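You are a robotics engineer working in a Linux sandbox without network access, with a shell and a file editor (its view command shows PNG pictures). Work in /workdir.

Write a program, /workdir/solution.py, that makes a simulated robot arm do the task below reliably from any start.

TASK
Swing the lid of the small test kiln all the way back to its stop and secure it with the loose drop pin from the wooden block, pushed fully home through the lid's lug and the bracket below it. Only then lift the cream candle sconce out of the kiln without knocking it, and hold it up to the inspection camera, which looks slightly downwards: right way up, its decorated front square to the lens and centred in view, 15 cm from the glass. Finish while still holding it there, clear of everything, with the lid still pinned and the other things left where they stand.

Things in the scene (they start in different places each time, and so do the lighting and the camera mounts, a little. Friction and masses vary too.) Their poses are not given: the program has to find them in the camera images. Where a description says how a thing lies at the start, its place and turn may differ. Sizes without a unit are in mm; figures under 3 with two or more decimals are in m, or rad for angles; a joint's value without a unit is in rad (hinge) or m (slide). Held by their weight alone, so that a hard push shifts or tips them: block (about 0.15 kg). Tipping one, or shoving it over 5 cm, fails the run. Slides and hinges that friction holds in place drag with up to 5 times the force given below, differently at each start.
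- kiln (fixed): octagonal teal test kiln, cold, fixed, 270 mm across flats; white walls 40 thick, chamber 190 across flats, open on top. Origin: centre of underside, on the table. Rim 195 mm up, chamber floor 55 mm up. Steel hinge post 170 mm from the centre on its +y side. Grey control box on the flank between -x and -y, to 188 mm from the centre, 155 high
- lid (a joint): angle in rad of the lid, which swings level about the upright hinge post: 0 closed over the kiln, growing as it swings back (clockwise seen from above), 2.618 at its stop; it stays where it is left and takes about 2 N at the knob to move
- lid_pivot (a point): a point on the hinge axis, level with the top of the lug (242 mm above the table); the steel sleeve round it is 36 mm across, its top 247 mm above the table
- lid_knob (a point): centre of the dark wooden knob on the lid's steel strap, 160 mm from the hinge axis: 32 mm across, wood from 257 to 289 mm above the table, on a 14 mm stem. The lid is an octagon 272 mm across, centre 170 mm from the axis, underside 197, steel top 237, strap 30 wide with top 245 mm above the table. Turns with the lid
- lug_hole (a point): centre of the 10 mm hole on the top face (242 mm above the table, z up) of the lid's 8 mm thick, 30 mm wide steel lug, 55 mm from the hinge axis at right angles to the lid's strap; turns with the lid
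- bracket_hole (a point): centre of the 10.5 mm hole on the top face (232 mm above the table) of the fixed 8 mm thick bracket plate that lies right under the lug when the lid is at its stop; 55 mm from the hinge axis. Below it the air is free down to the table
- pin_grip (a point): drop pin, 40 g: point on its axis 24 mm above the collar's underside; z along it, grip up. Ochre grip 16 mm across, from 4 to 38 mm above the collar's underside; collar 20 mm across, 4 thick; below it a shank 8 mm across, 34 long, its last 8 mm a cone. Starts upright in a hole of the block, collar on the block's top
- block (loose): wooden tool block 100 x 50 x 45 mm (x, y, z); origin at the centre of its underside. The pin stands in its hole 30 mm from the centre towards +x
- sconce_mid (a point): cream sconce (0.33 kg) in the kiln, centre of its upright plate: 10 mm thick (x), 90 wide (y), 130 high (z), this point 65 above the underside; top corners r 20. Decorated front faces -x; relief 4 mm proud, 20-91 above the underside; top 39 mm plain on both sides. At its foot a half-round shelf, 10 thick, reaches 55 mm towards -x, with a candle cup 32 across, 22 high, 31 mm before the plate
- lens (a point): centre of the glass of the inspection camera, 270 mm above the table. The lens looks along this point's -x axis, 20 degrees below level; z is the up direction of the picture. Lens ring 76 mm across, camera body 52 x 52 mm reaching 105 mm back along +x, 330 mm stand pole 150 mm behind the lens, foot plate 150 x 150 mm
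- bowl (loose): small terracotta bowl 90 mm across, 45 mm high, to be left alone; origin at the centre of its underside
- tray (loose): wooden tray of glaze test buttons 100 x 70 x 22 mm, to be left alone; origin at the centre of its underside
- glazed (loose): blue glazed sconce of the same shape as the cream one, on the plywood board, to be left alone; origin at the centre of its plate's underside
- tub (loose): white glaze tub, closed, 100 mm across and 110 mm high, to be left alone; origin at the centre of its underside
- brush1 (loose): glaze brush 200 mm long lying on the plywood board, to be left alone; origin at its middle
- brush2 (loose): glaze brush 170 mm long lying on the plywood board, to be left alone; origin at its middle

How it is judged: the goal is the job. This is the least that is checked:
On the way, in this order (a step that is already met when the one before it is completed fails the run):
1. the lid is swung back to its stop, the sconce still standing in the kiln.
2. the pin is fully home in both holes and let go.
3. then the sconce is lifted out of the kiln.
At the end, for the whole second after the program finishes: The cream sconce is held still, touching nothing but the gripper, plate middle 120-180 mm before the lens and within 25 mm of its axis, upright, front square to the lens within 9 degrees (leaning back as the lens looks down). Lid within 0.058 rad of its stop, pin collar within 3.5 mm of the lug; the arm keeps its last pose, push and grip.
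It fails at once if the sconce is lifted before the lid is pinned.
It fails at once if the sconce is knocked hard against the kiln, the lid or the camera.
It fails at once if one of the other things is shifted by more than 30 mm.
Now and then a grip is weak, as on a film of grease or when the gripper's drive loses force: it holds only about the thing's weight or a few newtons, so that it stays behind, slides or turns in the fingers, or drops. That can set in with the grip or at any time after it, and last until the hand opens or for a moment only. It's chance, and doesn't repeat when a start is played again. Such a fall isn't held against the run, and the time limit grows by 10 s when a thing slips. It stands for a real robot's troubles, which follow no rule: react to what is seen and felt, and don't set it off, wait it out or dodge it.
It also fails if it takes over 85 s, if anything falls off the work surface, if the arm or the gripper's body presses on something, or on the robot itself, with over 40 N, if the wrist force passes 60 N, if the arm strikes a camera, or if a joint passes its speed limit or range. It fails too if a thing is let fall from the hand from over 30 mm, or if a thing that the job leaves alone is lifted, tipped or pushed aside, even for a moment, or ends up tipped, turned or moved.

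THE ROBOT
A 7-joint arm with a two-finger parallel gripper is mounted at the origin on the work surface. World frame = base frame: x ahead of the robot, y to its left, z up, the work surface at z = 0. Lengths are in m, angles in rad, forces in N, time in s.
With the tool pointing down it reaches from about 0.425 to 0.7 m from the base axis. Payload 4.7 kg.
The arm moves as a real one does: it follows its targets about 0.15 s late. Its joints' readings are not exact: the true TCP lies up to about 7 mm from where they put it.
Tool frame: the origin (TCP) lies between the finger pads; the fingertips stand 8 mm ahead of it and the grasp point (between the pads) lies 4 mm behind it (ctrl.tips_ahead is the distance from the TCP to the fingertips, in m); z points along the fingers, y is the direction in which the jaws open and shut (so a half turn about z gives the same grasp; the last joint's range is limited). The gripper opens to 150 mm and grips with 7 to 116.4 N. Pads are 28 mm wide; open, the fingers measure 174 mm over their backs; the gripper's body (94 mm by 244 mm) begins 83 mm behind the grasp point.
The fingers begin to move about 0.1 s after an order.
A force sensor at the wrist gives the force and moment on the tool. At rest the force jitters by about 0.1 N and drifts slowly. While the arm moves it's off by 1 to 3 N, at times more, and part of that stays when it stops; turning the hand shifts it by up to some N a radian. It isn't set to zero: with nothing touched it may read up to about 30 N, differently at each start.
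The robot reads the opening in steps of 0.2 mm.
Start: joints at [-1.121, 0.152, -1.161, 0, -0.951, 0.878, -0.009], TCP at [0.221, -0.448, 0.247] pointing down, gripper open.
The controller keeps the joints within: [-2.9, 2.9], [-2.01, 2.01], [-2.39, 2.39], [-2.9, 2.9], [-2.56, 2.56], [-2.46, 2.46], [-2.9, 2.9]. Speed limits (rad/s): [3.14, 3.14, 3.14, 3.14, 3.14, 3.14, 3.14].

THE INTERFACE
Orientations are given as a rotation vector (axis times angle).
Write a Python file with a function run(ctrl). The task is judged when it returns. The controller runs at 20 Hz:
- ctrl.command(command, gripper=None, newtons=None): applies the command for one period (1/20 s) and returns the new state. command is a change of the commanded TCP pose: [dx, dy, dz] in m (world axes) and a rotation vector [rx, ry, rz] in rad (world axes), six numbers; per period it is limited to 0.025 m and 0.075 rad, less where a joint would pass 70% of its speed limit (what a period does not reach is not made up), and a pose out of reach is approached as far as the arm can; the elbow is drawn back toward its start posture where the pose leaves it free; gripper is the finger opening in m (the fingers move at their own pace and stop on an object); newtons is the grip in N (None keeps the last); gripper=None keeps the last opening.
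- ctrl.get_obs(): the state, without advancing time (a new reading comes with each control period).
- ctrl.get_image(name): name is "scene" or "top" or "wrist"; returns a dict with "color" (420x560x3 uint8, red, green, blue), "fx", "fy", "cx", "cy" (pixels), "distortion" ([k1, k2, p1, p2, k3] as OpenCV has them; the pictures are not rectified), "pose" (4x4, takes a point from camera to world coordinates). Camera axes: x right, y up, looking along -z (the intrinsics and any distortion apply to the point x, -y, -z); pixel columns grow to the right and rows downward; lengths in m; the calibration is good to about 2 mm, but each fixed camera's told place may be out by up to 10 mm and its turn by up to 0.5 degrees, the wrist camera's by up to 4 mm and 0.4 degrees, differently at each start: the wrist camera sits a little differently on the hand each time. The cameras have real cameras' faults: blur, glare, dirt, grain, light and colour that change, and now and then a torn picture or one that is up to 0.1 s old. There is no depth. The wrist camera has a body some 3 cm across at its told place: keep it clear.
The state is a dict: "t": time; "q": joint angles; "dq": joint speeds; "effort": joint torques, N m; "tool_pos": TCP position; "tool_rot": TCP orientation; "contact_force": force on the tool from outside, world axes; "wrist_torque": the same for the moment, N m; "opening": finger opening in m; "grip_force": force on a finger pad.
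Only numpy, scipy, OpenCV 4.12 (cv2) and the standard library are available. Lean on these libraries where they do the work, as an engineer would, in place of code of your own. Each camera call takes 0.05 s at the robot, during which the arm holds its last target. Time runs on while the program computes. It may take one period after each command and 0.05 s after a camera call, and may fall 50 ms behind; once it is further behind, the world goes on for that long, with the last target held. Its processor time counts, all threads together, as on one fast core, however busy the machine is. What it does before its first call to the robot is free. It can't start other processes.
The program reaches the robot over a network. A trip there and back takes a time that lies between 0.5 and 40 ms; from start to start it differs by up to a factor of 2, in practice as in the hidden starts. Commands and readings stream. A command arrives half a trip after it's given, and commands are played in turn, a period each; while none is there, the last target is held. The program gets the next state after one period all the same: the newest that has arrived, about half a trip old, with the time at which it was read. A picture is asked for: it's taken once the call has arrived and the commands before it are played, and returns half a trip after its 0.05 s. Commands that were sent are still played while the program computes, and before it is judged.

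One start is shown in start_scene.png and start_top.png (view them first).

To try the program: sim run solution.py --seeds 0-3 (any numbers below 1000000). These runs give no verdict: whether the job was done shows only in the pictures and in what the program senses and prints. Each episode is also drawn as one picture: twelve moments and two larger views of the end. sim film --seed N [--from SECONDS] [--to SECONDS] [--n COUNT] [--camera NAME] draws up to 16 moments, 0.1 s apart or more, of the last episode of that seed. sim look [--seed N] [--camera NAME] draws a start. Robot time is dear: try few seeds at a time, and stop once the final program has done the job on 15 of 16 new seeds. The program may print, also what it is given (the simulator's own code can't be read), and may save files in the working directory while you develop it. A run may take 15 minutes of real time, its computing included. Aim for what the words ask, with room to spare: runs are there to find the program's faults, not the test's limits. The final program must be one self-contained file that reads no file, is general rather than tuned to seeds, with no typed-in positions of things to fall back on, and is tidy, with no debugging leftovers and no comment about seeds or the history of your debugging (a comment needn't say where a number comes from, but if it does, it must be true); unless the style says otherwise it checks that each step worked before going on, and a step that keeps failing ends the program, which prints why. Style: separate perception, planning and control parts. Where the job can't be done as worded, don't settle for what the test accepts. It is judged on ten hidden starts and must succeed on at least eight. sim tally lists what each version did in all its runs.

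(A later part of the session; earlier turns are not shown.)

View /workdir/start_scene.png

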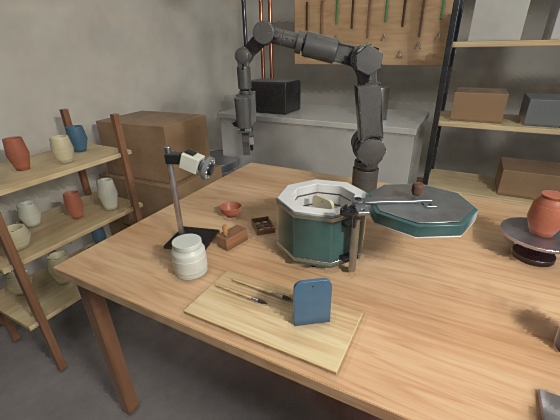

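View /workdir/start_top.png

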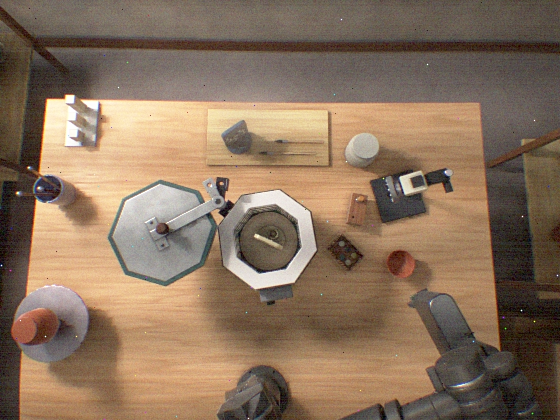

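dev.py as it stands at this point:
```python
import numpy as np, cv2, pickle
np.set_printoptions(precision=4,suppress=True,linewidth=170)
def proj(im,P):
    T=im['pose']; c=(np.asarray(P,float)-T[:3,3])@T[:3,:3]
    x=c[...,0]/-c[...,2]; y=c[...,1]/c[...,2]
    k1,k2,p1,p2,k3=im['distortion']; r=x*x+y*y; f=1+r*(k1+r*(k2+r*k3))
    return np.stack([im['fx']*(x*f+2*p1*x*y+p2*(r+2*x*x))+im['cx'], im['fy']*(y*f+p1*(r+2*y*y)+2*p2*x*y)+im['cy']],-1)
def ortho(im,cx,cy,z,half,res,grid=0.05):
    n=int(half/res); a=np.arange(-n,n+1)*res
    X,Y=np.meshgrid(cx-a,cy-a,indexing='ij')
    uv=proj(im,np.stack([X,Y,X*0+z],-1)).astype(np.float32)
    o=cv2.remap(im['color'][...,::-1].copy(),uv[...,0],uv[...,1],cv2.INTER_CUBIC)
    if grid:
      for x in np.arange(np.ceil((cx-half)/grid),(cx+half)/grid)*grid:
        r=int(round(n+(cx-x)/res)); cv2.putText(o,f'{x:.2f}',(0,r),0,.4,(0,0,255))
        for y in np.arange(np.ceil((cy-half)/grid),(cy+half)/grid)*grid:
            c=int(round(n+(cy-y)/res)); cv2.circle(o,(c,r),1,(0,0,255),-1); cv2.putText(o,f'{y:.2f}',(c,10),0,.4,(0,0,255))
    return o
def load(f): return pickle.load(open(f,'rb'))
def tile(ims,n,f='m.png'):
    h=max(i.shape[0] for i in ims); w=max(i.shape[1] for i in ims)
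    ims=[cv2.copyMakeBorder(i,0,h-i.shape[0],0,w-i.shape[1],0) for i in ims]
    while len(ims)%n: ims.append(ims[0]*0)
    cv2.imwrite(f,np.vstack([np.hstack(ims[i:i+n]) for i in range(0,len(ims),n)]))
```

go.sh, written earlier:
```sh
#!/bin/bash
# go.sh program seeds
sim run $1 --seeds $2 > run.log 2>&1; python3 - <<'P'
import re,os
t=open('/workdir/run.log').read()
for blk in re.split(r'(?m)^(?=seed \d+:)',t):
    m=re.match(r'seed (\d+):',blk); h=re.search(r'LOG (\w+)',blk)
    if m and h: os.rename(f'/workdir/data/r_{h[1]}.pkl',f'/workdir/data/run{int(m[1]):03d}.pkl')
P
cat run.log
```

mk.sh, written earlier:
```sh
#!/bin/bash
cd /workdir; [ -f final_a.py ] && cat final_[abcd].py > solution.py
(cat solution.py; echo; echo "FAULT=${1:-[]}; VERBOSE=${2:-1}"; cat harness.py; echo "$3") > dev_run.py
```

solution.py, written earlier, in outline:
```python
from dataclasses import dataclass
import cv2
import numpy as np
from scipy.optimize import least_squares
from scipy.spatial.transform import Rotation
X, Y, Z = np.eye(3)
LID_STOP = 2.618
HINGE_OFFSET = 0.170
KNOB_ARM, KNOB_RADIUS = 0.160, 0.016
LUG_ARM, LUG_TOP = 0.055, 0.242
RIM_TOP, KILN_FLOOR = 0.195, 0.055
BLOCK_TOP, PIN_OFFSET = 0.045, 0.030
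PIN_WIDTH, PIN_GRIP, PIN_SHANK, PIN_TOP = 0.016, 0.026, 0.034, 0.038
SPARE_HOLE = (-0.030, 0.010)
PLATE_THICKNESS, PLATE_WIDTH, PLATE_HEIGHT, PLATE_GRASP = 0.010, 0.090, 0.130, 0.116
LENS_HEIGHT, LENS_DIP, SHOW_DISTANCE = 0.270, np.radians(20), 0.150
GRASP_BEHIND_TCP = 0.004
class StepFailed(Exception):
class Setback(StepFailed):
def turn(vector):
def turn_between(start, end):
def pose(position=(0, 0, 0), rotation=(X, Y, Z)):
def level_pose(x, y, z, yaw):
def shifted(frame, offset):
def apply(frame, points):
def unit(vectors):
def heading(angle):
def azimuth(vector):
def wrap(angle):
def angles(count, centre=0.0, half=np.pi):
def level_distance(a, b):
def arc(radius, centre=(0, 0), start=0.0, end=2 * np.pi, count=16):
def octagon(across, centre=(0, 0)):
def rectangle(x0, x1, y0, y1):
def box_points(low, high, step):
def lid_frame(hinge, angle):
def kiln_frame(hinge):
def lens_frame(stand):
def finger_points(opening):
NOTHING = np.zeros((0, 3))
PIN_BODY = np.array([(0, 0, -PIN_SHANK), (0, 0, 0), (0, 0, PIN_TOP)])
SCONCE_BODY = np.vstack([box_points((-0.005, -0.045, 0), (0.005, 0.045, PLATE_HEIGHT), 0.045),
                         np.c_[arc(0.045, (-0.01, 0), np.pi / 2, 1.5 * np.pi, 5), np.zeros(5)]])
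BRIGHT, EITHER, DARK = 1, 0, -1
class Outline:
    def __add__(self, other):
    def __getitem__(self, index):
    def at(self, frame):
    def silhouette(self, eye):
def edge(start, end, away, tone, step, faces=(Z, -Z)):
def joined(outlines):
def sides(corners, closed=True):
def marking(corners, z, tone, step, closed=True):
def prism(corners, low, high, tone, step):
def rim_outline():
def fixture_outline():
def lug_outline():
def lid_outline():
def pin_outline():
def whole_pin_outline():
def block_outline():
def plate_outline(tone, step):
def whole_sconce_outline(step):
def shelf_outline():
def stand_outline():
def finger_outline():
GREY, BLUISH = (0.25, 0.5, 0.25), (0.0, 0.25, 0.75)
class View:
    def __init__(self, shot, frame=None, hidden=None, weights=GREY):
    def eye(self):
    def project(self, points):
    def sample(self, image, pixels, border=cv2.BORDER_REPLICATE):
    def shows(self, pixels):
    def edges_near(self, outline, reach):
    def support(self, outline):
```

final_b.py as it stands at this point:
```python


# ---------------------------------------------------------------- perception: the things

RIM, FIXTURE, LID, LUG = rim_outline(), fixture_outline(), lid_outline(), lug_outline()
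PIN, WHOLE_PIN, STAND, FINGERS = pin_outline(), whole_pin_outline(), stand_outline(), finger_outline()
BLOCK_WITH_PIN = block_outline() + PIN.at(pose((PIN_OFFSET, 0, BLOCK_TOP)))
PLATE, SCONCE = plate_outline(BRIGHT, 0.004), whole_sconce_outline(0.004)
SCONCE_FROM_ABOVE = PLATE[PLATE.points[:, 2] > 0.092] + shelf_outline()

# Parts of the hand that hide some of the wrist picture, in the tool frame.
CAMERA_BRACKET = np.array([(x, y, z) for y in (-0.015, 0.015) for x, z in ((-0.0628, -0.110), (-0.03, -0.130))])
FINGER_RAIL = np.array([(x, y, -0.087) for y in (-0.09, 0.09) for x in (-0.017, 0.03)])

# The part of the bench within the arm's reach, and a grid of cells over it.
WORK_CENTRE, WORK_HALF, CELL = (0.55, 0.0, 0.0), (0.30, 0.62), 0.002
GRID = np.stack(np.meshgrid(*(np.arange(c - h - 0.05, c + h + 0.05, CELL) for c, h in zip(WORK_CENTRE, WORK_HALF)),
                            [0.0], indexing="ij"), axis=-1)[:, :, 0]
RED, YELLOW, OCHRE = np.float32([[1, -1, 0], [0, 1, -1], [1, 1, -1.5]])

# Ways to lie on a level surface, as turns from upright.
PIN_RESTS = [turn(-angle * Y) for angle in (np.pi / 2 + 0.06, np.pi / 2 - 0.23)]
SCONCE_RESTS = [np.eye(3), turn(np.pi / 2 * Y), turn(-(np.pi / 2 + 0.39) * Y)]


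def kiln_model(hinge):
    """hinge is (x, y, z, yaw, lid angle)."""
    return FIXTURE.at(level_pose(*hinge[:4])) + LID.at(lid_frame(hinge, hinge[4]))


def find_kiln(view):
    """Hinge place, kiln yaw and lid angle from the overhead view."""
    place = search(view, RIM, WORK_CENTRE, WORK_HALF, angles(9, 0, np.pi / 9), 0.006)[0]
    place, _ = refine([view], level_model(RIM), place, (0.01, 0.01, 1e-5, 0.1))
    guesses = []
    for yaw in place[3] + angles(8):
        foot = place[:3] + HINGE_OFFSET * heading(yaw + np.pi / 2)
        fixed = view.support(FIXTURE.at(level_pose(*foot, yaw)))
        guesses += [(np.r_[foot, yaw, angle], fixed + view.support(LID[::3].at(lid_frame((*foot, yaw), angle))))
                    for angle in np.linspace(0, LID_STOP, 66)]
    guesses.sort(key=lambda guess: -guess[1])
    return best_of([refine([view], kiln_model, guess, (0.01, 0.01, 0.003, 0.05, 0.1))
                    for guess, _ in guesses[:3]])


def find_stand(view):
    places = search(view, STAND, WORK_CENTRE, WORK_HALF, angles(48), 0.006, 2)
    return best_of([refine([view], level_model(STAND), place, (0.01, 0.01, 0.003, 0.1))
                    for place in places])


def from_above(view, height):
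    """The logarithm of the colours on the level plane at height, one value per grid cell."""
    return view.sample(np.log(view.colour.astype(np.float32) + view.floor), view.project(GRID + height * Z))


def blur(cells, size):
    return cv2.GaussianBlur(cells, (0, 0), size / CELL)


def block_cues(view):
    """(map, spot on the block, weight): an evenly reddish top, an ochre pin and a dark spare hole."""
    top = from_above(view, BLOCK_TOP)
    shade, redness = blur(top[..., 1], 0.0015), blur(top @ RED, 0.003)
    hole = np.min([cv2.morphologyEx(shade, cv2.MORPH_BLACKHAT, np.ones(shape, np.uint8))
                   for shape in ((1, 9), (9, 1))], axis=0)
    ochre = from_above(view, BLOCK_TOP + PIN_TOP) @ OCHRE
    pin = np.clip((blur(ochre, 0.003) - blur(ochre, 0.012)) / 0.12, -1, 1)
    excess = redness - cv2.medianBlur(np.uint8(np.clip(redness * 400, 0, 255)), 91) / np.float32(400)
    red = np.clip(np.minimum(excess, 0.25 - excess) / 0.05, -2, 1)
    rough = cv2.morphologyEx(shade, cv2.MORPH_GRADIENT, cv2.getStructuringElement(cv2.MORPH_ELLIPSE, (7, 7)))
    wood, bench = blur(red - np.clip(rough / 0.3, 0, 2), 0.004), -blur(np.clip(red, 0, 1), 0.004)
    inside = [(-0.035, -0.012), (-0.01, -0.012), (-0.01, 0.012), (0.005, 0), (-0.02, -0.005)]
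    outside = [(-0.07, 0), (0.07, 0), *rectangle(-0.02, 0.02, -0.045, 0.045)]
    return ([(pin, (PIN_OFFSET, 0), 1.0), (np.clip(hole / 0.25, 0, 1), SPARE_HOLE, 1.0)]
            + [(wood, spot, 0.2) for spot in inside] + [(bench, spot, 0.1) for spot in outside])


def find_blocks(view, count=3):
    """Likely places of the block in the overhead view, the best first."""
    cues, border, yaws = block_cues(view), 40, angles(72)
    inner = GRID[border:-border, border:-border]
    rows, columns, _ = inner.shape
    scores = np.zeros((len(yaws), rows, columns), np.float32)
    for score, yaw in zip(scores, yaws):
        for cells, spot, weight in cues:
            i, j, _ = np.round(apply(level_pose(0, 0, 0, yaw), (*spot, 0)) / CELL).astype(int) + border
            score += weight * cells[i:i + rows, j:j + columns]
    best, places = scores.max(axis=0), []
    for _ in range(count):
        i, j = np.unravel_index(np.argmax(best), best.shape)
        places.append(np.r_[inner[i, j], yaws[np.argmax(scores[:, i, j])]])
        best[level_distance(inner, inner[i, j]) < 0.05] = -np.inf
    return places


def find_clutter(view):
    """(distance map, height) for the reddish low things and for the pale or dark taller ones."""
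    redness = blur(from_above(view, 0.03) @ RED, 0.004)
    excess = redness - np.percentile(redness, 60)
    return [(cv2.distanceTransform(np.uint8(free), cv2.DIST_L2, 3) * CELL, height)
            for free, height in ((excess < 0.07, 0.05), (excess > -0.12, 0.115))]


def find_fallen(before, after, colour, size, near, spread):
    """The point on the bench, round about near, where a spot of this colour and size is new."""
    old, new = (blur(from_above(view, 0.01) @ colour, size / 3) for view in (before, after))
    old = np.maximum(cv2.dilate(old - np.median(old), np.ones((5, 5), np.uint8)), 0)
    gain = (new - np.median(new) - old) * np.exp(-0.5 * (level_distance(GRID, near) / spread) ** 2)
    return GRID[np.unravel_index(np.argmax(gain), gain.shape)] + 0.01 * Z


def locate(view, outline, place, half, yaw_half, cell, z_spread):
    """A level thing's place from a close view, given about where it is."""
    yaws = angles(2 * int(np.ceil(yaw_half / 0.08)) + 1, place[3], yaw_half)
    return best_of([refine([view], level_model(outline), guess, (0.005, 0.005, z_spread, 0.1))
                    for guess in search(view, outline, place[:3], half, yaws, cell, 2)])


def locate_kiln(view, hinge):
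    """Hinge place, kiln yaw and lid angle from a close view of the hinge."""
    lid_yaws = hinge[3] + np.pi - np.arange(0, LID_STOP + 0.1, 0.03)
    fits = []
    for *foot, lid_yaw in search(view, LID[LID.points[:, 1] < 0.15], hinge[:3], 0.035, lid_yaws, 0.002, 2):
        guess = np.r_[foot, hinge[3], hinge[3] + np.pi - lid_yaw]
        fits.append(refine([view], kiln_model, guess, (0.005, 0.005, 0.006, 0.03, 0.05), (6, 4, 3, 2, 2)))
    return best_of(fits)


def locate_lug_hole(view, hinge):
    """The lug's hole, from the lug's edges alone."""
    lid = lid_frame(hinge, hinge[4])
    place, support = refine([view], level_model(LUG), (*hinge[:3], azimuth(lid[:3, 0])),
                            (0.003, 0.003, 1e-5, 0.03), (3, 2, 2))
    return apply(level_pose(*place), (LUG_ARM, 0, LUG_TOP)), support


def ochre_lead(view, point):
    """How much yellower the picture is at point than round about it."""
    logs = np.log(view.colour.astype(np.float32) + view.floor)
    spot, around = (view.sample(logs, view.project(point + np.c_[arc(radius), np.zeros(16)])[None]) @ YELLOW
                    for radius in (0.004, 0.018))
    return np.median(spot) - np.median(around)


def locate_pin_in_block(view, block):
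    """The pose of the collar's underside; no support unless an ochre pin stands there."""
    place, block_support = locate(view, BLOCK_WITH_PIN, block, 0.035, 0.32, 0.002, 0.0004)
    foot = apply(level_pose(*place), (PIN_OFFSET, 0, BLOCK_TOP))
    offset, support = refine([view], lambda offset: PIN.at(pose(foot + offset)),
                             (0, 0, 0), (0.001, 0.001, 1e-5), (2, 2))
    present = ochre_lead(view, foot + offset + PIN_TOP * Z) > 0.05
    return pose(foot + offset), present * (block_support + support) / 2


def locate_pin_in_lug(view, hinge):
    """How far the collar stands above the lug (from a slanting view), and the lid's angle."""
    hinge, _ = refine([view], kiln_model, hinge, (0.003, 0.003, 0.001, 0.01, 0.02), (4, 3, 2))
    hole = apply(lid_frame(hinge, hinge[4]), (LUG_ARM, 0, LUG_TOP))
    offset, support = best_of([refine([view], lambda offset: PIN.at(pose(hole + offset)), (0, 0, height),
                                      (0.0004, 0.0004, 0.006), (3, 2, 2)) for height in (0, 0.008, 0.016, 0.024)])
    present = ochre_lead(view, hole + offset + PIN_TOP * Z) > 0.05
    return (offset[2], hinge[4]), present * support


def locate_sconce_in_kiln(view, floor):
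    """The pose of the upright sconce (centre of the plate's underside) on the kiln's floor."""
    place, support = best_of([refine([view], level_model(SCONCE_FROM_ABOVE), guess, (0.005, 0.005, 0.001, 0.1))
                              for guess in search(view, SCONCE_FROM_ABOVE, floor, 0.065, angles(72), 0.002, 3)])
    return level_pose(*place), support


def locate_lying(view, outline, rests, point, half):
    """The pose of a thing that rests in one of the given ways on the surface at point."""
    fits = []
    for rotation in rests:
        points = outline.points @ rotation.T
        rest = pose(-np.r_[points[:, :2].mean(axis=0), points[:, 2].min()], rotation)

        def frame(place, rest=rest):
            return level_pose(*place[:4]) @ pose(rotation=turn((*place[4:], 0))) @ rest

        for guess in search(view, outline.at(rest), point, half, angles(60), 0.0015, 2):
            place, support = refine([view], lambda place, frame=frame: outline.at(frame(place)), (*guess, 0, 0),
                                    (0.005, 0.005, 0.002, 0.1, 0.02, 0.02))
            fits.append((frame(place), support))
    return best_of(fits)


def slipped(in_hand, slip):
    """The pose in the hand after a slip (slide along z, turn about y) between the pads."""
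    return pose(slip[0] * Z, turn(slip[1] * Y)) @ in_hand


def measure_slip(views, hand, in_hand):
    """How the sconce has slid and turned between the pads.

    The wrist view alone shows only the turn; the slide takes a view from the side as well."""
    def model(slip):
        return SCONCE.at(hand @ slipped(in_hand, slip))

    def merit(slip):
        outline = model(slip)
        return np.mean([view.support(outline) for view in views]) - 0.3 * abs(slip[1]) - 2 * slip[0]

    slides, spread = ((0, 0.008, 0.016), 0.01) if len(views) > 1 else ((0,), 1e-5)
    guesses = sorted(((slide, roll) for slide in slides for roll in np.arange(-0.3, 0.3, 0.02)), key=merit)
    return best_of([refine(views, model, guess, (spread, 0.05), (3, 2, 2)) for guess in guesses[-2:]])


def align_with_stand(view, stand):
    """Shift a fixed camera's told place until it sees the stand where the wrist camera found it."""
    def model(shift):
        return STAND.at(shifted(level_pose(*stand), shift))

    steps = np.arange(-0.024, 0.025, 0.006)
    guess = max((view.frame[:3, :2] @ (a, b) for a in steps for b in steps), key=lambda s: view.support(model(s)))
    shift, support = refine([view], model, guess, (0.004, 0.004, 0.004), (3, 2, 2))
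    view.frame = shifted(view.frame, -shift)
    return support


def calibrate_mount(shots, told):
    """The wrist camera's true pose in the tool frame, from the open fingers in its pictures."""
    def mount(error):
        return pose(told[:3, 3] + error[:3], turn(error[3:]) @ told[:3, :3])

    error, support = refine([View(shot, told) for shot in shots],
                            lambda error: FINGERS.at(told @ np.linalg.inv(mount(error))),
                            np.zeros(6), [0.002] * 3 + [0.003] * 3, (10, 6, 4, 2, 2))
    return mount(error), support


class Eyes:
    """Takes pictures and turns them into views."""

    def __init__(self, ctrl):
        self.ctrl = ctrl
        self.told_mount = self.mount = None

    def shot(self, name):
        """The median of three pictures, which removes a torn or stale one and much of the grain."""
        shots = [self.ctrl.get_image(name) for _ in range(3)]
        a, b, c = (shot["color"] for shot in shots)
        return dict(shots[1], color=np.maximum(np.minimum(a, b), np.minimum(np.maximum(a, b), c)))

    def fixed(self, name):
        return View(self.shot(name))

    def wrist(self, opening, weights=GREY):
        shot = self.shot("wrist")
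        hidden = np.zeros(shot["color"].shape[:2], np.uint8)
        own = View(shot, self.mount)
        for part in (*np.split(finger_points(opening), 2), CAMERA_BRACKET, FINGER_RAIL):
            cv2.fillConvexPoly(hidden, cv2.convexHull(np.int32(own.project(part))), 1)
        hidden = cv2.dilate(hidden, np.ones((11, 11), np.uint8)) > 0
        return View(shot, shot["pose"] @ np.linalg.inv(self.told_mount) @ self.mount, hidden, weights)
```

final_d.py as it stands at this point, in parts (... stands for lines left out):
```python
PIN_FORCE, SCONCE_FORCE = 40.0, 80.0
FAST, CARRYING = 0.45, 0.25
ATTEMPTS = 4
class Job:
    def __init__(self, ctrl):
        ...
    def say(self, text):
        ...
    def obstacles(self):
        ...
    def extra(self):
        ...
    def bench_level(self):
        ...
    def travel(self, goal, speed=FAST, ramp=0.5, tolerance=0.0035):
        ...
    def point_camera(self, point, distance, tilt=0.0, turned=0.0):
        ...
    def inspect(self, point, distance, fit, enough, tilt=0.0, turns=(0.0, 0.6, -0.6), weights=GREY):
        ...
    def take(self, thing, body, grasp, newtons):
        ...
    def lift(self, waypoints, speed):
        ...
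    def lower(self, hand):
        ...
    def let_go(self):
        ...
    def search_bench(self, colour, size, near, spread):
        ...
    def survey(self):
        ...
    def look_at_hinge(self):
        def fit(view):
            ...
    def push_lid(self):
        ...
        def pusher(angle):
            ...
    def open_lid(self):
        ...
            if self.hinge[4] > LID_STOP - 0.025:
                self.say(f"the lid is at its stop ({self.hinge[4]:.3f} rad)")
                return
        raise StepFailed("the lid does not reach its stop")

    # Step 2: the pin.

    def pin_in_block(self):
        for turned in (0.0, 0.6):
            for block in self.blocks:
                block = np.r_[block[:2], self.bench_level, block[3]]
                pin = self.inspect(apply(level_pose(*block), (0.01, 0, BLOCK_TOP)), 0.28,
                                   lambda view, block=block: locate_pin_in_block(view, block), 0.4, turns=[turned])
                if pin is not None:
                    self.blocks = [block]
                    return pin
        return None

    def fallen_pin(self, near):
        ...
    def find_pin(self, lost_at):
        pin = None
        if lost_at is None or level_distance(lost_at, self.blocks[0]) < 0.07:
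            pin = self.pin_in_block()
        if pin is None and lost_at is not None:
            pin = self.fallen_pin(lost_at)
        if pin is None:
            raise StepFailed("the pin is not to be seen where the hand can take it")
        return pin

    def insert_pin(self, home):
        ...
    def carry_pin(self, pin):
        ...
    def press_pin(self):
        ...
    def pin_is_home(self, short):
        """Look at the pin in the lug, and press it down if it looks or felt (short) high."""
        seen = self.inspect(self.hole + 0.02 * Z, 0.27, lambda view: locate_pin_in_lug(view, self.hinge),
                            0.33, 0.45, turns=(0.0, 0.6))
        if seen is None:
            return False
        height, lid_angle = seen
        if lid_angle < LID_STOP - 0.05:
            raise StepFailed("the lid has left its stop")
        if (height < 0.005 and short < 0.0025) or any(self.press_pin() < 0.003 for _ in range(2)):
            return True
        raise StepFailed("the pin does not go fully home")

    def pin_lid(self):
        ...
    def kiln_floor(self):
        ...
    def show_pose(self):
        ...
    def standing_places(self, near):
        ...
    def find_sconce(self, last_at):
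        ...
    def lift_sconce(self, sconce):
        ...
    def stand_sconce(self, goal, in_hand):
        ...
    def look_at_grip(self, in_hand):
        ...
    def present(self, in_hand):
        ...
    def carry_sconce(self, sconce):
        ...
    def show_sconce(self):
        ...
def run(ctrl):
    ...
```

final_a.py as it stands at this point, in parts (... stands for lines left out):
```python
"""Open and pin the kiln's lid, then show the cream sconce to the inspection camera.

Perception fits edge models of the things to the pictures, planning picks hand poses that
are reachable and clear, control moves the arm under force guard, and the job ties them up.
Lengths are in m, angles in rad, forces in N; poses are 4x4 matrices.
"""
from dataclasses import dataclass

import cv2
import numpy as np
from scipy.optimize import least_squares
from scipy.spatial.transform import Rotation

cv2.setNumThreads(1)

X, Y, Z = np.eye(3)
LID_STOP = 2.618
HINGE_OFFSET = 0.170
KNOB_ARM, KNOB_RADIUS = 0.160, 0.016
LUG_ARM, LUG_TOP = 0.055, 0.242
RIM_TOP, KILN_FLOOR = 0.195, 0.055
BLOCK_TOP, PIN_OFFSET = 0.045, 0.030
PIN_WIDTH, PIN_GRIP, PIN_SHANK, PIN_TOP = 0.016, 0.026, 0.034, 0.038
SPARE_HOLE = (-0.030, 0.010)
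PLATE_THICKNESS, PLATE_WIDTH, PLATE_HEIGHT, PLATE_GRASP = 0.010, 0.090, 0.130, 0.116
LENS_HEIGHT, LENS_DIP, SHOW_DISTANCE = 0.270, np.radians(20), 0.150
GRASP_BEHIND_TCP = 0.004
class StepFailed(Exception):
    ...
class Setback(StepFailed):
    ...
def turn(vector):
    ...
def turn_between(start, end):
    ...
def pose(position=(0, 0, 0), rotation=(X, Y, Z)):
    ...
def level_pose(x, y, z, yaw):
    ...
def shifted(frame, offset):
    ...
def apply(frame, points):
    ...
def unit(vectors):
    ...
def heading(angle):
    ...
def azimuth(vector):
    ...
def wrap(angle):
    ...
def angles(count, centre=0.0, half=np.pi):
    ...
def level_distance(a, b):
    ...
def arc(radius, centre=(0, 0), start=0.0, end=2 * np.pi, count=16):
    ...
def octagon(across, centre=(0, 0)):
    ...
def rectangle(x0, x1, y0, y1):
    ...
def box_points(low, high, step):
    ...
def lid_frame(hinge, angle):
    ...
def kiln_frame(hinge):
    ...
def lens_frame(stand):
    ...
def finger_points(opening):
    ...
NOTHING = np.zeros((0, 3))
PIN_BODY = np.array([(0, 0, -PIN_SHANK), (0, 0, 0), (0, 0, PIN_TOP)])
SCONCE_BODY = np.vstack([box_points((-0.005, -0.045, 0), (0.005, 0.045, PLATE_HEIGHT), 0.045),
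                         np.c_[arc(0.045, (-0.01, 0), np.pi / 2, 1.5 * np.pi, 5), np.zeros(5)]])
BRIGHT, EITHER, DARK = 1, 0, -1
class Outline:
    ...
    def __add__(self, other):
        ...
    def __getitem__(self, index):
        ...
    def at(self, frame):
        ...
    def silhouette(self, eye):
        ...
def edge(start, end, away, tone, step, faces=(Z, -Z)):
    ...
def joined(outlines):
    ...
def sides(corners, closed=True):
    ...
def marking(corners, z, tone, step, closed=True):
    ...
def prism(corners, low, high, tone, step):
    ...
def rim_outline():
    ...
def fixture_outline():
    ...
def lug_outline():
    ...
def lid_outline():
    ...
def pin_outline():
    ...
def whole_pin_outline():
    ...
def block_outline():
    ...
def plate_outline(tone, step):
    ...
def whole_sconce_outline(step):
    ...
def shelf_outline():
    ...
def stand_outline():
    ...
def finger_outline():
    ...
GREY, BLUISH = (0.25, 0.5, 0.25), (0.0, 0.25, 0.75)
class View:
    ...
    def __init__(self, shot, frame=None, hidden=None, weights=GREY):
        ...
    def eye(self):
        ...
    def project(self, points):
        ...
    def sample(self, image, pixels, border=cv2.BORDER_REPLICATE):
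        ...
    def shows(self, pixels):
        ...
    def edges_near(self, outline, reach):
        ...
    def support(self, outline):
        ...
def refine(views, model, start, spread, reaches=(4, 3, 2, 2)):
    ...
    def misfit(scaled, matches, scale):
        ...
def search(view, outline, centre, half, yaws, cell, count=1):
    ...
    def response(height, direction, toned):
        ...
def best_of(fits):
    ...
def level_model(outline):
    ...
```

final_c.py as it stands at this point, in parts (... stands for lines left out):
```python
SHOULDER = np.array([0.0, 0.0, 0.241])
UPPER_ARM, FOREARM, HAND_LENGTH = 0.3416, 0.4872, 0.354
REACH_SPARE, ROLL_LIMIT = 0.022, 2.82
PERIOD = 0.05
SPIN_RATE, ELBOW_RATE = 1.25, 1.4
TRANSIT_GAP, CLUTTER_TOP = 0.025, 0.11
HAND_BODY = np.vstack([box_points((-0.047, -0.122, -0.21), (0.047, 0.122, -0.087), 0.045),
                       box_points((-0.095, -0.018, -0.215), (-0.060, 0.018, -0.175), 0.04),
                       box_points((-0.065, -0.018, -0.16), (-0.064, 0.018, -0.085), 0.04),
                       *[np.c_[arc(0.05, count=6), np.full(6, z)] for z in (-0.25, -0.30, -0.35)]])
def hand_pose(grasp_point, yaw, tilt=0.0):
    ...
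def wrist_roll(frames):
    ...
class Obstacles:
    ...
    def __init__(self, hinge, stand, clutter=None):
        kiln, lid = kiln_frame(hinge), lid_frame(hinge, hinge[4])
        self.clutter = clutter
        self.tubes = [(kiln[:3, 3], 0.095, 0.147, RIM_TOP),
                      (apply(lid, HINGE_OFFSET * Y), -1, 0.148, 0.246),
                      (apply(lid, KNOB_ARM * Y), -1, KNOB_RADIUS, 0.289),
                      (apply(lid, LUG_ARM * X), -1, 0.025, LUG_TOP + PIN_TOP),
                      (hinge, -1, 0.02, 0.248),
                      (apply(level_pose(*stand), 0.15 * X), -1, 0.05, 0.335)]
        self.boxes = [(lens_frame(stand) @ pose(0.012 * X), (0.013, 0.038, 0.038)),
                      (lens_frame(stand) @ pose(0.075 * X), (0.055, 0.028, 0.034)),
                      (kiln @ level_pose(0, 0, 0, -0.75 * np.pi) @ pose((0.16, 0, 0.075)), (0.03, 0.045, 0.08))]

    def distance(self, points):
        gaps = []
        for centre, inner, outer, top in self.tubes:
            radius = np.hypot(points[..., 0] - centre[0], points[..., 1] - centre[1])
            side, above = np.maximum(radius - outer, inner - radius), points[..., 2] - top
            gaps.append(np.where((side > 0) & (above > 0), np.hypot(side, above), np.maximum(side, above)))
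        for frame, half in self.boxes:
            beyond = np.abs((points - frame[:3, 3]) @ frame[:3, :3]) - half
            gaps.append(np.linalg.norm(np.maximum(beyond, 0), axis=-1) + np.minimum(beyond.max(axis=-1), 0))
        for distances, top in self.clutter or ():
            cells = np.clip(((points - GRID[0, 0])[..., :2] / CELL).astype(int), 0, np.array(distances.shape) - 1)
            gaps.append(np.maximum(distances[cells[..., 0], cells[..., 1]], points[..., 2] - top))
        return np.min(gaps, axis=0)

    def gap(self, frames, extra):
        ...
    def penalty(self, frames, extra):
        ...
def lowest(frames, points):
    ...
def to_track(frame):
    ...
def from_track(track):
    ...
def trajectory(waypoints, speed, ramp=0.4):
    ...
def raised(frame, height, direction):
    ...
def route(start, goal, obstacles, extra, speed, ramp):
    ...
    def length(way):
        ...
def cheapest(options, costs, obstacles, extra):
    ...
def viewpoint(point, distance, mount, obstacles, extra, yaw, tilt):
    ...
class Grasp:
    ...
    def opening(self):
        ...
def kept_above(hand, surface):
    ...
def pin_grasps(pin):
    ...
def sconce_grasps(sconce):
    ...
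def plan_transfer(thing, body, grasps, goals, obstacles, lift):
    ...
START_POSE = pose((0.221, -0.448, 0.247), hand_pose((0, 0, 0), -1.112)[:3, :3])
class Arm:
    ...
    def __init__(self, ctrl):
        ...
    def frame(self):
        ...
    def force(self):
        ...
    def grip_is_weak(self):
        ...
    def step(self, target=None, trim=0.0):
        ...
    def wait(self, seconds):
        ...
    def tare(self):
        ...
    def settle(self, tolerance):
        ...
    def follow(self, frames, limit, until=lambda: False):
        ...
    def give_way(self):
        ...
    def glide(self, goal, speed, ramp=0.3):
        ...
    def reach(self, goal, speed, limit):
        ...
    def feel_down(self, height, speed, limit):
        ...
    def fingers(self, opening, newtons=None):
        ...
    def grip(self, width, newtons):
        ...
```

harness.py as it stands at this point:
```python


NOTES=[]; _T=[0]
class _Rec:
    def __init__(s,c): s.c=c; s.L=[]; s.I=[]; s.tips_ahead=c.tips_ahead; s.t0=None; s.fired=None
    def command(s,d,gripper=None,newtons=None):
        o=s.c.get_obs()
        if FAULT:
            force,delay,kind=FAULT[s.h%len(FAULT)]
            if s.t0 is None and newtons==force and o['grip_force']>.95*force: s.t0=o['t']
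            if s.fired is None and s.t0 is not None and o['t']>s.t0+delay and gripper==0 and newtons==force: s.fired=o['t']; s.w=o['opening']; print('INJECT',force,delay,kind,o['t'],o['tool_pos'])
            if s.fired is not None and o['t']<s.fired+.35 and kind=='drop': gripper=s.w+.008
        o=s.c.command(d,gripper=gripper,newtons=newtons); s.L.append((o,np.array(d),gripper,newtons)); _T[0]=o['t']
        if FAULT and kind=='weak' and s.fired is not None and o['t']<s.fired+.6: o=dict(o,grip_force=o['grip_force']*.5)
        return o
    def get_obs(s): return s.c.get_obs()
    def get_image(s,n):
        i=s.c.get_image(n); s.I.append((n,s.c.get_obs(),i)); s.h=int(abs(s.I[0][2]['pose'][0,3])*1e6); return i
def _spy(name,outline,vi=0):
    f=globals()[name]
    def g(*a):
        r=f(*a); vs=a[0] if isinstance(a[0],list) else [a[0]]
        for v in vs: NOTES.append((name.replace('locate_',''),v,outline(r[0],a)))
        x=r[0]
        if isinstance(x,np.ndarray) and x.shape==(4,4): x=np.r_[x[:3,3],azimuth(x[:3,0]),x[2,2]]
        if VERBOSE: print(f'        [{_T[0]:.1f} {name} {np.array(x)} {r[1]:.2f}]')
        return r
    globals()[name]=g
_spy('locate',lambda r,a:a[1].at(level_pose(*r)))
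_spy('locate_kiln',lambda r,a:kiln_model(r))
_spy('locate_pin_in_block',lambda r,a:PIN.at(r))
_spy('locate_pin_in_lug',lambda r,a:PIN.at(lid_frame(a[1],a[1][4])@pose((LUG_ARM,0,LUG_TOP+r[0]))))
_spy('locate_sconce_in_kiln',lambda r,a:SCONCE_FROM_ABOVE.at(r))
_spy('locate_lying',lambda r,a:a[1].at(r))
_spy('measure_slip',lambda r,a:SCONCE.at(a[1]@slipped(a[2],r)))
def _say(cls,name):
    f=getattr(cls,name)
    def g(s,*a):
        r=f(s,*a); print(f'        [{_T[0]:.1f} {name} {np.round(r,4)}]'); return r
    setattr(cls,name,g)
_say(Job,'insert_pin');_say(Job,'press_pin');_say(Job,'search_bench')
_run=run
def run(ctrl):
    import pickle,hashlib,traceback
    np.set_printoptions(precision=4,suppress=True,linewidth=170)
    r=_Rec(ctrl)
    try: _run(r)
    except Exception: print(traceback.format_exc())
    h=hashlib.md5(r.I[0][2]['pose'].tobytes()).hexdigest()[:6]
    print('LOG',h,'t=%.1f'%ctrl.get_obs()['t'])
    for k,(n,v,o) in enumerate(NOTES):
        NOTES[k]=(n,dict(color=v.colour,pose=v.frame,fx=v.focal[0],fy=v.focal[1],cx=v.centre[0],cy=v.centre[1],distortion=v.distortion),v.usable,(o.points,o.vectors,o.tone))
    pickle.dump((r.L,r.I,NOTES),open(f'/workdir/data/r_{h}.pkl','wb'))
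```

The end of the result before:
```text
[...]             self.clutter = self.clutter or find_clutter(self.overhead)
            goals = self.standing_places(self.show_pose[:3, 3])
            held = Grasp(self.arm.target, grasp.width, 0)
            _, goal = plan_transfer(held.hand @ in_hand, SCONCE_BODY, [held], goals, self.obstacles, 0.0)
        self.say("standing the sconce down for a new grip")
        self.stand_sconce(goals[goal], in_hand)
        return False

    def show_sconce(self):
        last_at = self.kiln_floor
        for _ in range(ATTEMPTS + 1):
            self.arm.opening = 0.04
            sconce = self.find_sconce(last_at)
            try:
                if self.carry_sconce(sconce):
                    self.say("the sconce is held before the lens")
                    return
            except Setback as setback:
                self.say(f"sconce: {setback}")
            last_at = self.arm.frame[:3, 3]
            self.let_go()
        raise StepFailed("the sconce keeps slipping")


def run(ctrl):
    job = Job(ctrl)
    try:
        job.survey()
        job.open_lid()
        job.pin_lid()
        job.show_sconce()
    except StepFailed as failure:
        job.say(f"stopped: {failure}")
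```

```bash
cd /workdir && cat t7.py; cat show.py; ls data | head -80; sim tally | tail -30
```

```text
from solution import *
import solution as S
from dev import load,tile
import time
top=load('data/top.pkl')
for s in range(24):
    L,I,N=load(f'data/run{s:03d}.pkl'); r=[]
    for n in N:
        if not isinstance(n[1],dict): continue
        v=View(n[1],None,n[2]==0); P=n[3][0]
        if n[0]=='block':
            b=top[s][2].copy(); b[2]=-.0015; p,q=locate_pin_in_block(v,b); r.append(('blk',round(q,2),round(float(ochre_lead(v,apply(p,PIN_TOP*Z))),2),round(float(ochre_lead(v,apply(level_pose(*p[:3,3],b[3]),(-.03,0,0)))),2)))
        if n[0]=='home':
            c=P[P[:,2]>P[:,2].max()-1e-4].mean(0); r.append(('home',round(float(ochre_lead(v,c)),2)))
        if n[0]=='hinge' and len(r)==0 and s>6:
            pass
    print(s,r)
out=[]
for s in (0,2,9,11,16,18):
    D=load(f'data/s{s:03d}.pkl'); v=View(D['top'][0]); c=find_clutter(v); im=np.uint8(np.clip(np.exp(from_above(v,.03))-v.floor,0,255))[...,::-1].copy()
    im[c[0][0]==0,1]=255; im[c[1][0]==0,0]=255; out.append(im[::-1,::-1])
tile(out,3)
import sys
from part_a import *
from t1 import draw
from dev import *
def notes(s):
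    L,I,N=load(f'data/run{s:03d}.pkl')
    return [(n[0],View(n[1],None,n[2]==0),Outline(*n[3])) for n in N if isinstance(n[1],dict)]
if __name__=='__main__':
    out=[];names=sys.argv[2].split(',') if len(sys.argv)>2 else None
    for s in map(int,sys.argv[1].split(',')):
        for nm,v,o in notes(s):
            if names and nm not in names: continue
            e=cv2.Canny(v.usable*255,50,100)>0; v.colour=v.colour.copy(); v.colour[e]=(0,255,0)
            im=draw(v,o,s=int(sys.argv[3]) if len(sys.argv)>3 else 480,pad=25); cv2.putText(im,f'{s} {nm}',(3,15),0,.55,(0,0,255),2); out.append(im)
    tile(out,1920//max(o.shape[1] for o in out))
mounts.pkl
run000.pkl
run001.pkl
run002.pkl
run003.pkl
run004.pkl
run005.pkl
run006.pkl
run007.pkl
run008.pkl
run009.pkl
run010.pkl
run011.pkl
run012.pkl
run013.pkl
run014.pkl
run015.pkl
run016.pkl
run017.pkl
run018.pkl
run019.pkl
run020.pkl
run021.pkl
run022.pkl
run023.pkl
s000.pkl
s001.pkl
s002.pkl
s003.pkl
s004.pkl
s005.pkl
s006.pkl
s007.pkl
s008.pkl
s009.pkl
s010.pkl
s011.pkl
s012.pkl
s013.pkl
s014.pkl
s015.pkl
s016.pkl
s017.pkl
s018.pkl
s019.pkl
s020.pkl
s021.pkl
s022.pkl
s023.pkl
top.pkl
tour0.pkl
version 1, probe1.py: 2 runs, on seeds 0-1; peak wrist force 4 N, highest fall 0 mm, largest shift of a thing to be left alone 0 mm
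version 2, probe1.py: 24 runs, on seeds 0-23; peak wrist force 4 N, highest fall 0 mm, largest shift of a thing to be left alone 0 mm
version 3, probe2.py: 1 runs, on seeds 0; peak wrist force 7 N, highest fall 0 mm, largest shift of a thing to be left alone 0 mm
version 4, p_spin.py: 3 runs, on seeds 1,4,9; peak wrist force 9 N, highest fall 0 mm, largest shift of a thing to be left alone 0 mm
version 5, dev_run.py: 7 runs, on seeds 0-6; peak wrist force 27 N, highest fall 0 mm, largest shift of a thing to be left alone 3 mm
version 6, dev_run.py: 8 runs, on seeds 4,7-13; peak wrist force 25 N, highest fall 0 mm, largest shift of a thing to be left alone 2 mm
version 7, dev_run.py: 12 runs, on seeds 10,13-23; peak wrist force 23 N, highest fall 0 mm, largest shift of a thing to be left alone 4 mm
The program as it stands hasn't run.
```

```bash
cd /workdir && tail -40 run.log; sim --help 2>&1 | head -30; sim tally --help 2>&1 | head
```

```bash
cd /workdir && cat > t8.py <<'E'
from solution import *
from dev import load,tile
def lead(view,point,cue,pc):
    logs = np.log(view.colour.astype(np.float32) + view.floor)
    spot, around = (view.sample(logs, view.project(point + np.c_[arc(radius), np.zeros(16)])[None]) @ cue for radius in (0.004, 0.018))
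    return round(float(np.median(spot) - np.percentile(around,pc)),2)
RB=np.float32([1,0,-1])
top=load('data/top.pkl')
for s in range(24):
    L,I,N=load(f'data/run{s:03d}.pkl'); r=[]
    for n in N:
        if not isinstance(n[1],dict): continue
        v=View(n[1],None,n[2]==0); P=n[3][0]
        f=lambda c:[lead(v,c,cue,pc) for cue,pc in ((YELLOW,50),(YELLOW,15),(RB,50),(RB,15))]
        if n[0]=='block':
            b=top[s][2].copy(); b[2]=-.0015; p,q=locate_pin_in_block(v,b); r.append(('blk',f(apply(p,PIN_TOP*Z)),f(apply(level_pose(*p[:3,3],b[3]),(-.03,0,0)))))
        if n[0]=='home':
            c=P[P[:,2]>P[:,2].max()-1e-4].mean(0); r.append(('home',f(c)))
    print(s,r)
E
python3 t8.py
```

```text
     23.8 s  hover err [ 0.0008 -0.0003 -0.0003] opening 0.0151
     25.6 s  stopped [ 0.0007 -0.0003  0.0045] F [-1.5163 -0.3326 11.7727]
     28.3 s  pin height [-0.001   0.7088  2.6151]
     29.8 s  sconce [ 0.4405 -0.0287  0.0539 -0.9377] 0.91 off [ 0.0224 -0.0202 -0.0001] rolls [-0.6983 -0.6983  2.8929  2.4433  2.4433 -0.2487]
     34.6 s  gripped 0.0096 80.0 F [0.4078 0.2983 0.7043] err [ 0.0006 -0.0003 -0.0002]
     35.5 s  weight [-0.3283 -0.0982 -4.3451]
     37.1 s  lifted 0.0096 80.0 F [-0.2569  0.1223 -3.5409] slip [-0.      0.0121] 0.82
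     40.9 s  shown 0.0096 80.0 slip [-0.      0.0195] 0.48 0.56 0.40
    LOG 1a955a t=41.4
seed 23: ran (40.94 s, 1.34 s of it while the program computed)
  peaks (forces smoothed over 0.04 s; joint_speed as a share of its limit): {'wrist_N': 18.67, 'joint_speed': 0.55}
  printed:
      2.7 s  survey 0.79 0.78 fingers 0.84 told [-0.0778 -0.0006 -0.1951] stand [ 0.4982 -0.5031 -0.0011 -1.8422] d [ 0.0055  0.0106 -0.0008 -0.0038] 0.58
      5.5 s  hinge [ 0.5183  0.2721 -0.0008 -0.6285  2.1449] d [-0.0058  0.0074 -0.0019  0.006   0.0003] 0.63 hole [0.5694 0.2914 0.2412] 0.57 d [-0.0002 -0.0005  0.    ]
     10.3 s  pushed to 2.689 drag 2.1 push 10.3
     12.7 s  hinge [ 0.5183  0.272  -0.0008 -0.6286  2.6182] d [-0.     -0.0001  0.     -0.0001  0.0002] 0.64 hole [0.573  0.2662 0.2412] 0.61 d [ 0. -0.  0.]
     15.0 s  block [ 0.6112 -0.2619 -0.0011 -0.1492] d [-0.0028  0.0121 -0.0011  0.0253] 0.56 pin [-0.0001  0.0003 -0.    ] 0.69
     17.8 s  gripped 0.0151 40.0 F [-0.5159  0.1506  0.268 ] err [ 0.0006 -0.0002 -0.0001]
     22.8 s  hover err [ 0.0005 -0.0002 -0.0004] opening 0.0151
     24.8 s  stopped [ 0.0004 -0.0002 -0.0003] F [ 0.215   0.392  10.8472]
     27.5 s  pin height [-0.001   0.6163  2.6227]
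     29.1 s  sconce [ 0.4233  0.1317  0.0534 -2.6274] 0.62 off [ 0.005  -0.0028 -0.0008] rolls [ 1.3583  1.3583  3.0033 -1.7833 -1.7833 -0.1383]
     33.2 s  gripped 0.0096 80.0 F [ 0.0554  0.193  -0.0098] err [ 0.0007 -0.0002 -0.0002]
     34.1 s  weight [ 0.2026  0.0906 -4.0074]
     35.7 s  lifted 0.0096 80.0 F [-0.1222 -0.0986 -4.7199] slip [-0.      0.0009] 0.95
     39.1 s  shown 0.0096 80.0 slip [-0.0013  0.0006] 0.37 0.57 0.49
    LOG d0bfc7 t=39.6
seed 10 drawn, picture: /workdir/pics/film_57_10.png
seed 13 drawn, picture: /workdir/pics/film_57_13.png
seed 14 drawn, picture: /workdir/pics/film_57_14.png
seed 15 drawn, picture: /workdir/pics/film_57_15.png
seed 16 drawn, picture: /workdir/pics/film_57_16.png
seed 17 drawn, picture: /workdir/pics/film_57_17.png
seed 18 drawn, picture: /workdir/pics/film_57_18.png
seed 19 drawn, picture: /workdir/pics/film_57_19.png
seed 20 drawn, picture: /workdir/pics/film_57_20.png
seed 21 drawn, picture: /workdir/pics/film_57_21.png
seed 22 drawn, picture: /workdir/pics/film_57_22.png
seed 23 drawn, picture: /workdir/pics/film_57_23.png
12 run
usage: sim [-h] {run,look,film,tally} ...

positional arguments:
  {run,look,film,tally}

options:
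  -h, --help            show this help message and exit
usage: sim tally [-h] [program]

positional arguments:
  program

options:
  -h, --help  show this help message and exit
```

```text
0 [('blk', [0.11, 0.16, 0.04, 0.2], [0.01, 0.02, 0.02, 0.04]), ('home', [0.22, 0.47, 0.18, 0.64])]
1 [('blk', [0.24, 0.32, 0.2, 0.48], [0.06, 0.32, 0.06, 0.11]), ('home', [0.22, 0.56, 0.41, 0.95])]
2 [('blk', [0.13, 0.22, 0.19, 0.26], [0.02, 0.08, 0.02, 0.12]), ('home', [0.17, 0.46, 0.33, 0.76])]
3 [('blk', [0.15, 0.17, 0.15, 0.18], [-0.02, 0.0, -0.02, 0.01]), ('home', [0.3, 0.61, 0.47, 0.94])]
4 [('blk', [0.17, 0.23, 0.21, 0.25], [-0.0, 0.0, -0.02, -0.01]), ('home', [0.27, 0.49, 0.42, 0.77])]
5 [('blk', [0.22, 0.3, 0.17, 0.44], [0.0, 0.03, -0.0, 0.04]), ('home', [0.35, 0.67, 0.58, 0.99])]
6 [('blk', [0.07, 0.14, 0.05, 0.16], [0.02, 0.03, 0.03, 0.07]), ('home', [0.26, 0.53, 0.41, 0.81])]
7 [('blk', [0.21, 0.24, 0.23, 0.29], [-0.02, 0.01, -0.01, 0.0]), ('home', [0.26, 0.49, 0.41, 0.82])]
8 [('blk', [0.18, 0.2, 0.19, 0.27], [-0.01, 0.0, -0.01, 0.01]), ('home', [0.28, 0.48, 0.43, 0.77])]
9 [('blk', [0.21, 0.24, 0.25, 0.35], [0.02, 0.03, 0.01, 0.05]), ('home', [0.27, 0.7, 0.52, 1.3])]
10 [('blk', [0.19, 0.19, -0.04, -0.03], [0.0, 0.03, 0.06, 0.09]), ('home', [0.24, 0.51, 0.38, 0.83])]
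11 [('blk', [0.12, 0.16, 0.1, 0.23], [0.0, 0.02, 0.01, 0.04]), ('home', [0.26, 0.49, 0.38, 0.8])]
12 [('blk', [0.13, 0.18, 0.0, 0.18], [-0.04, 0.09, -0.08, 0.02]), ('home', [0.15, 0.35, 0.27, 0.66])]
13 [('blk', [0.15, 0.18, 0.17, 0.26], [0.0, 0.02, 0.01, 0.04]), ('home', [0.15, 0.33, 0.29, 0.56])]
14 [('blk', [0.24, 0.33, 0.27, 0.43], [-0.02, 0.01, -0.01, 0.02]), ('home', [0.12, 0.2, 0.26, 0.31])]
15 [('blk', [0.15, 0.22, 0.15, 0.33], [-0.0, 0.02, 0.0, 0.03]), ('home', [0.01, 0.13, 0.05, 0.3])]
16 [('blk', [0.16, 0.2, 0.21, 0.31], [-0.03, 0.0, -0.06, -0.01]), ('home', [0.51, 0.77, 0.85, 1.25])]
17 [('blk', [0.09, 0.22, 0.13, 0.25], [-0.06, 0.03, -0.08, 0.04]), ('home', [0.27, 0.5, 0.42, 0.7])]
18 [('blk', [0.19, 0.21, 0.21, 0.33], [0.0, 0.04, -0.02, 0.02]), ('home', [0.19, 0.52, 0.4, 0.87])]
19 [('blk', [0.16, 0.19, 0.12, 0.22], [-0.02, 0.01, -0.02, 0.04]), ('home', [0.37, 0.54, 0.55, 0.89])]
20 [('blk', [0.2, 0.24, 0.2, 0.26], [-0.01, 0.01, -0.03, 0.01]), ('home', [0.31, 0.57, 0.51, 0.83])]
21 [('blk', [0.19, 0.25, 0.19, 0.26], [-0.04, -0.02, -0.06, -0.03]), ('home', [0.41, 0.66, 0.56, 1.01])]
22 [('blk', [0.17, 0.2, 0.12, 0.29], [-0.03, -0.0, -0.05, -0.02]), ('home', [0.26, 0.64, 0.47, 1.04])]
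23 [('blk', [0.16, 0.21, -0.07, 0.16], [-0.0, 0.04, -0.0, 0.1]), ('home', [0.22, 0.34, 0.4, 0.47])]
```

```bash
cd /workdir && python3 - <<'E'
import re
b=open('final_b.py').read(); d=open('final_d.py').read()
def rep(s,a,c):
    assert s.count(a)==1,a
    return s.replace(a,c)
b=rep(b,'''def locate_pin_in_block(view, block):
    """The pose of the collar's underside; no support unless an ochre pin stands there."""''','''def locate_pin_in_block(view, block, doubt):
    """The pose of the collar's underside; doubt comes off the support if the spot is not ochre."""''')
b=rep(b,'''    present = ochre_lead(view, foot + offset + PIN_TOP * Z) > 0.05
    return pose(foot + offset), present * (block_support + support) / 2''','''    dull = ochre_lead(view, foot + offset + PIN_TOP * Z) < 0.05
    return pose(foot + offset), (block_support + support) / 2 - doubt * dull''')
b=rep(b,'''    present = ochre_lead(view, hole + offset + PIN_TOP * Z) > 0.05
    return (offset[2], hinge[4]), present * support''','''    return (offset[2], hinge[4]), support''')
b=rep(b,'''def find_clutter(view):
    """(distance map, height) for the reddish low things and for the pale or dark taller ones."""
    redness = blur(from_above(view, 0.03) @ RED, 0.004)
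    excess = redness - np.percentile(redness, 60)
    return [(cv2.distanceTransform(np.uint8(free), cv2.DIST_L2, 3) * CELL, height)
            for free, height in ((excess < 0.07, 0.05), (excess > -0.12, 0.115))]
''','''def find_clutter(view):
    """(distance map, height) for the reddish low things and for the pale or dark taller ones."""
    redness = blur(from_above(view, 0.03) @ RED, 0.004)
    excess = redness - np.percentile(redness, 60)
    return [(cv2.distanceTransform(np.uint8(free), cv2.DIST_L2, 3) * CELL, height)
            for free, height in ((excess < 0.07, 0.05), (excess > -0.12, 0.115))]
''')
d=rep(d,'''    def pin_in_block(self):''','''    def pin_in_block(self, doubt):''')
d=rep(d,'''                pin = self.inspect(apply(level_pose(*block), (0.01, 0, BLOCK_TOP)), 0.28,
                                   lambda view, block=block: locate_pin_in_block(view, block), 0.4, turns=[turned])''','''                pin = self.inspect(apply(level_pose(*block), (0.01, 0, BLOCK_TOP)), 0.28,
                                   partial(locate_pin_in_block, block=block, doubt=doubt), 0.4, turns=[turned])''')
d=rep(d,"pin = self.pin_in_block()","pin = self.pin_in_block(doubt=0.05 if lost_at is None else 1.0)")
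d=rep(d,'''        if seen is None:
            return False
        height, lid_angle = seen
        if lid_angle < LID_STOP - 0.05:
            raise StepFailed("the lid has left its stop")
        if (height < 0.005 and short < 0.0025) or any(self.press_pin() < 0.003 for _ in range(2)):
            return True
        raise StepFailed("the pin does not go fully home")''','''        height, lid_angle = seen or (np.inf, self.hinge[4])
        if lid_angle < LID_STOP - 0.05:
            raise StepFailed("the lid has left its stop")
        if height < 0.005 and short < 0.0025:
            return True
        for _ in range(2):
            height = self.press_pin()
            if height < 0.003:
                return height > -0.005
        raise StepFailed("the pin does not go fully home")''')
d=rep(d,'''"""Look at the pin in the lug, and press it down if it looks or felt (short) high."""''','''"""Look at the pin in the lug, and press on it if it looks or felt (short) high; False if none is there."""''')
d=rep(d,"turns=(0.0, 0.6))\n        height","turns=[0.0])\n        height")
open('final_b.py','w').write(b); open('final_d.py','w').write(d)
a=open('final_a.py').read(); a=rep(a,"from dataclasses import dataclass\n","from dataclasses import dataclass\nfrom functools import partial\n"); open('final_a.py','w').write(a)
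c=open('final_c.py').read()
c=rep(c,'''            gaps.append(np.maximum(distances[cells[..., 0], cells[..., 1]], points[..., 2] - top))''','''            gap = np.maximum(distances[cells[..., 0], cells[..., 1]], points[..., 2] - top)
            gaps.append(np.where(level_distance(points, self.kiln[:3, 3]) < 0.12, np.inf, gap))''')
c=rep(c,"self.clutter = clutter\n","self.kiln, self.clutter = kiln, clutter\n")
open('final_c.py','w').write(c)
h=open('harness.py').read()
h=rep(h,"    def g(*a):\n        r=f(*a);","    def g(*a,**k):\n        r=f(*a,**k);")
h=rep(h,"    h=hashlib","    if END_TOP: [r.get_image('top') for _ in range(3)]\n    h=hashlib")
h=h.replace("NOTES=[];","END_TOP=1; NOTES=[];")
open('harness.py','w').write(h)
E
./mk.sh; ./go.sh dev_run.py 22; sim tally | tail -2
```

```text
seed 22: ran (44.47 s, 1.53 s of it while the program computed)
  peaks (forces smoothed over 0.04 s; joint_speed as a share of its limit): {'wrist_N': 17.66, 'joint_speed': 0.49}
  printed:
            [3.8 locate [ 0.5788 -0.4355 -0.0026 -1.5928] 0.67]
      3.8 s  found the kiln and the inspection camera
            [6.3 locate_kiln [ 0.4967  0.1424 -0.0004 -0.4805  1.7643] 0.65]
            [14.5 locate_kiln [ 0.4962  0.1425 -0.0006 -0.4765  2.617 ] 0.68]
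     14.5 s  the lid is at its stop (2.617 rad)
            [16.9 locate [ 0.5749 -0.2847 -0.0015 -0.3716] 0.59]
            [16.9 locate_pin_in_block [ 0.6026 -0.2953  0.0435  0.      1.    ] 0.68]
            [27.2 insert_pin -0.0006]
            [29.8 locate_pin_in_lug [-0.0009  2.6149] 0.75]
     29.8 s  the pin is home
            [31.4 locate_sconce_in_kiln [ 0.4407 -0.0287  0.0543 -0.937   1.    ] 0.91]
            [42.2 measure_slip [-0.0001  0.0143] 0.55]
            [42.7 measure_slip [-0.0001  0.0147] 0.53]
     42.9 s  the sconce is held before the lens
    LOG 1a955a t=43.1
seed 22 drawn, picture: /workdir/pics/film_58_22.png
1 run
version 8, dev_run.py: 1 runs, on seeds 22; peak wrist force 18 N, highest fall 0 mm, largest shift of a thing to be left alone 1 mm
The program as it stands hasn't run.
```

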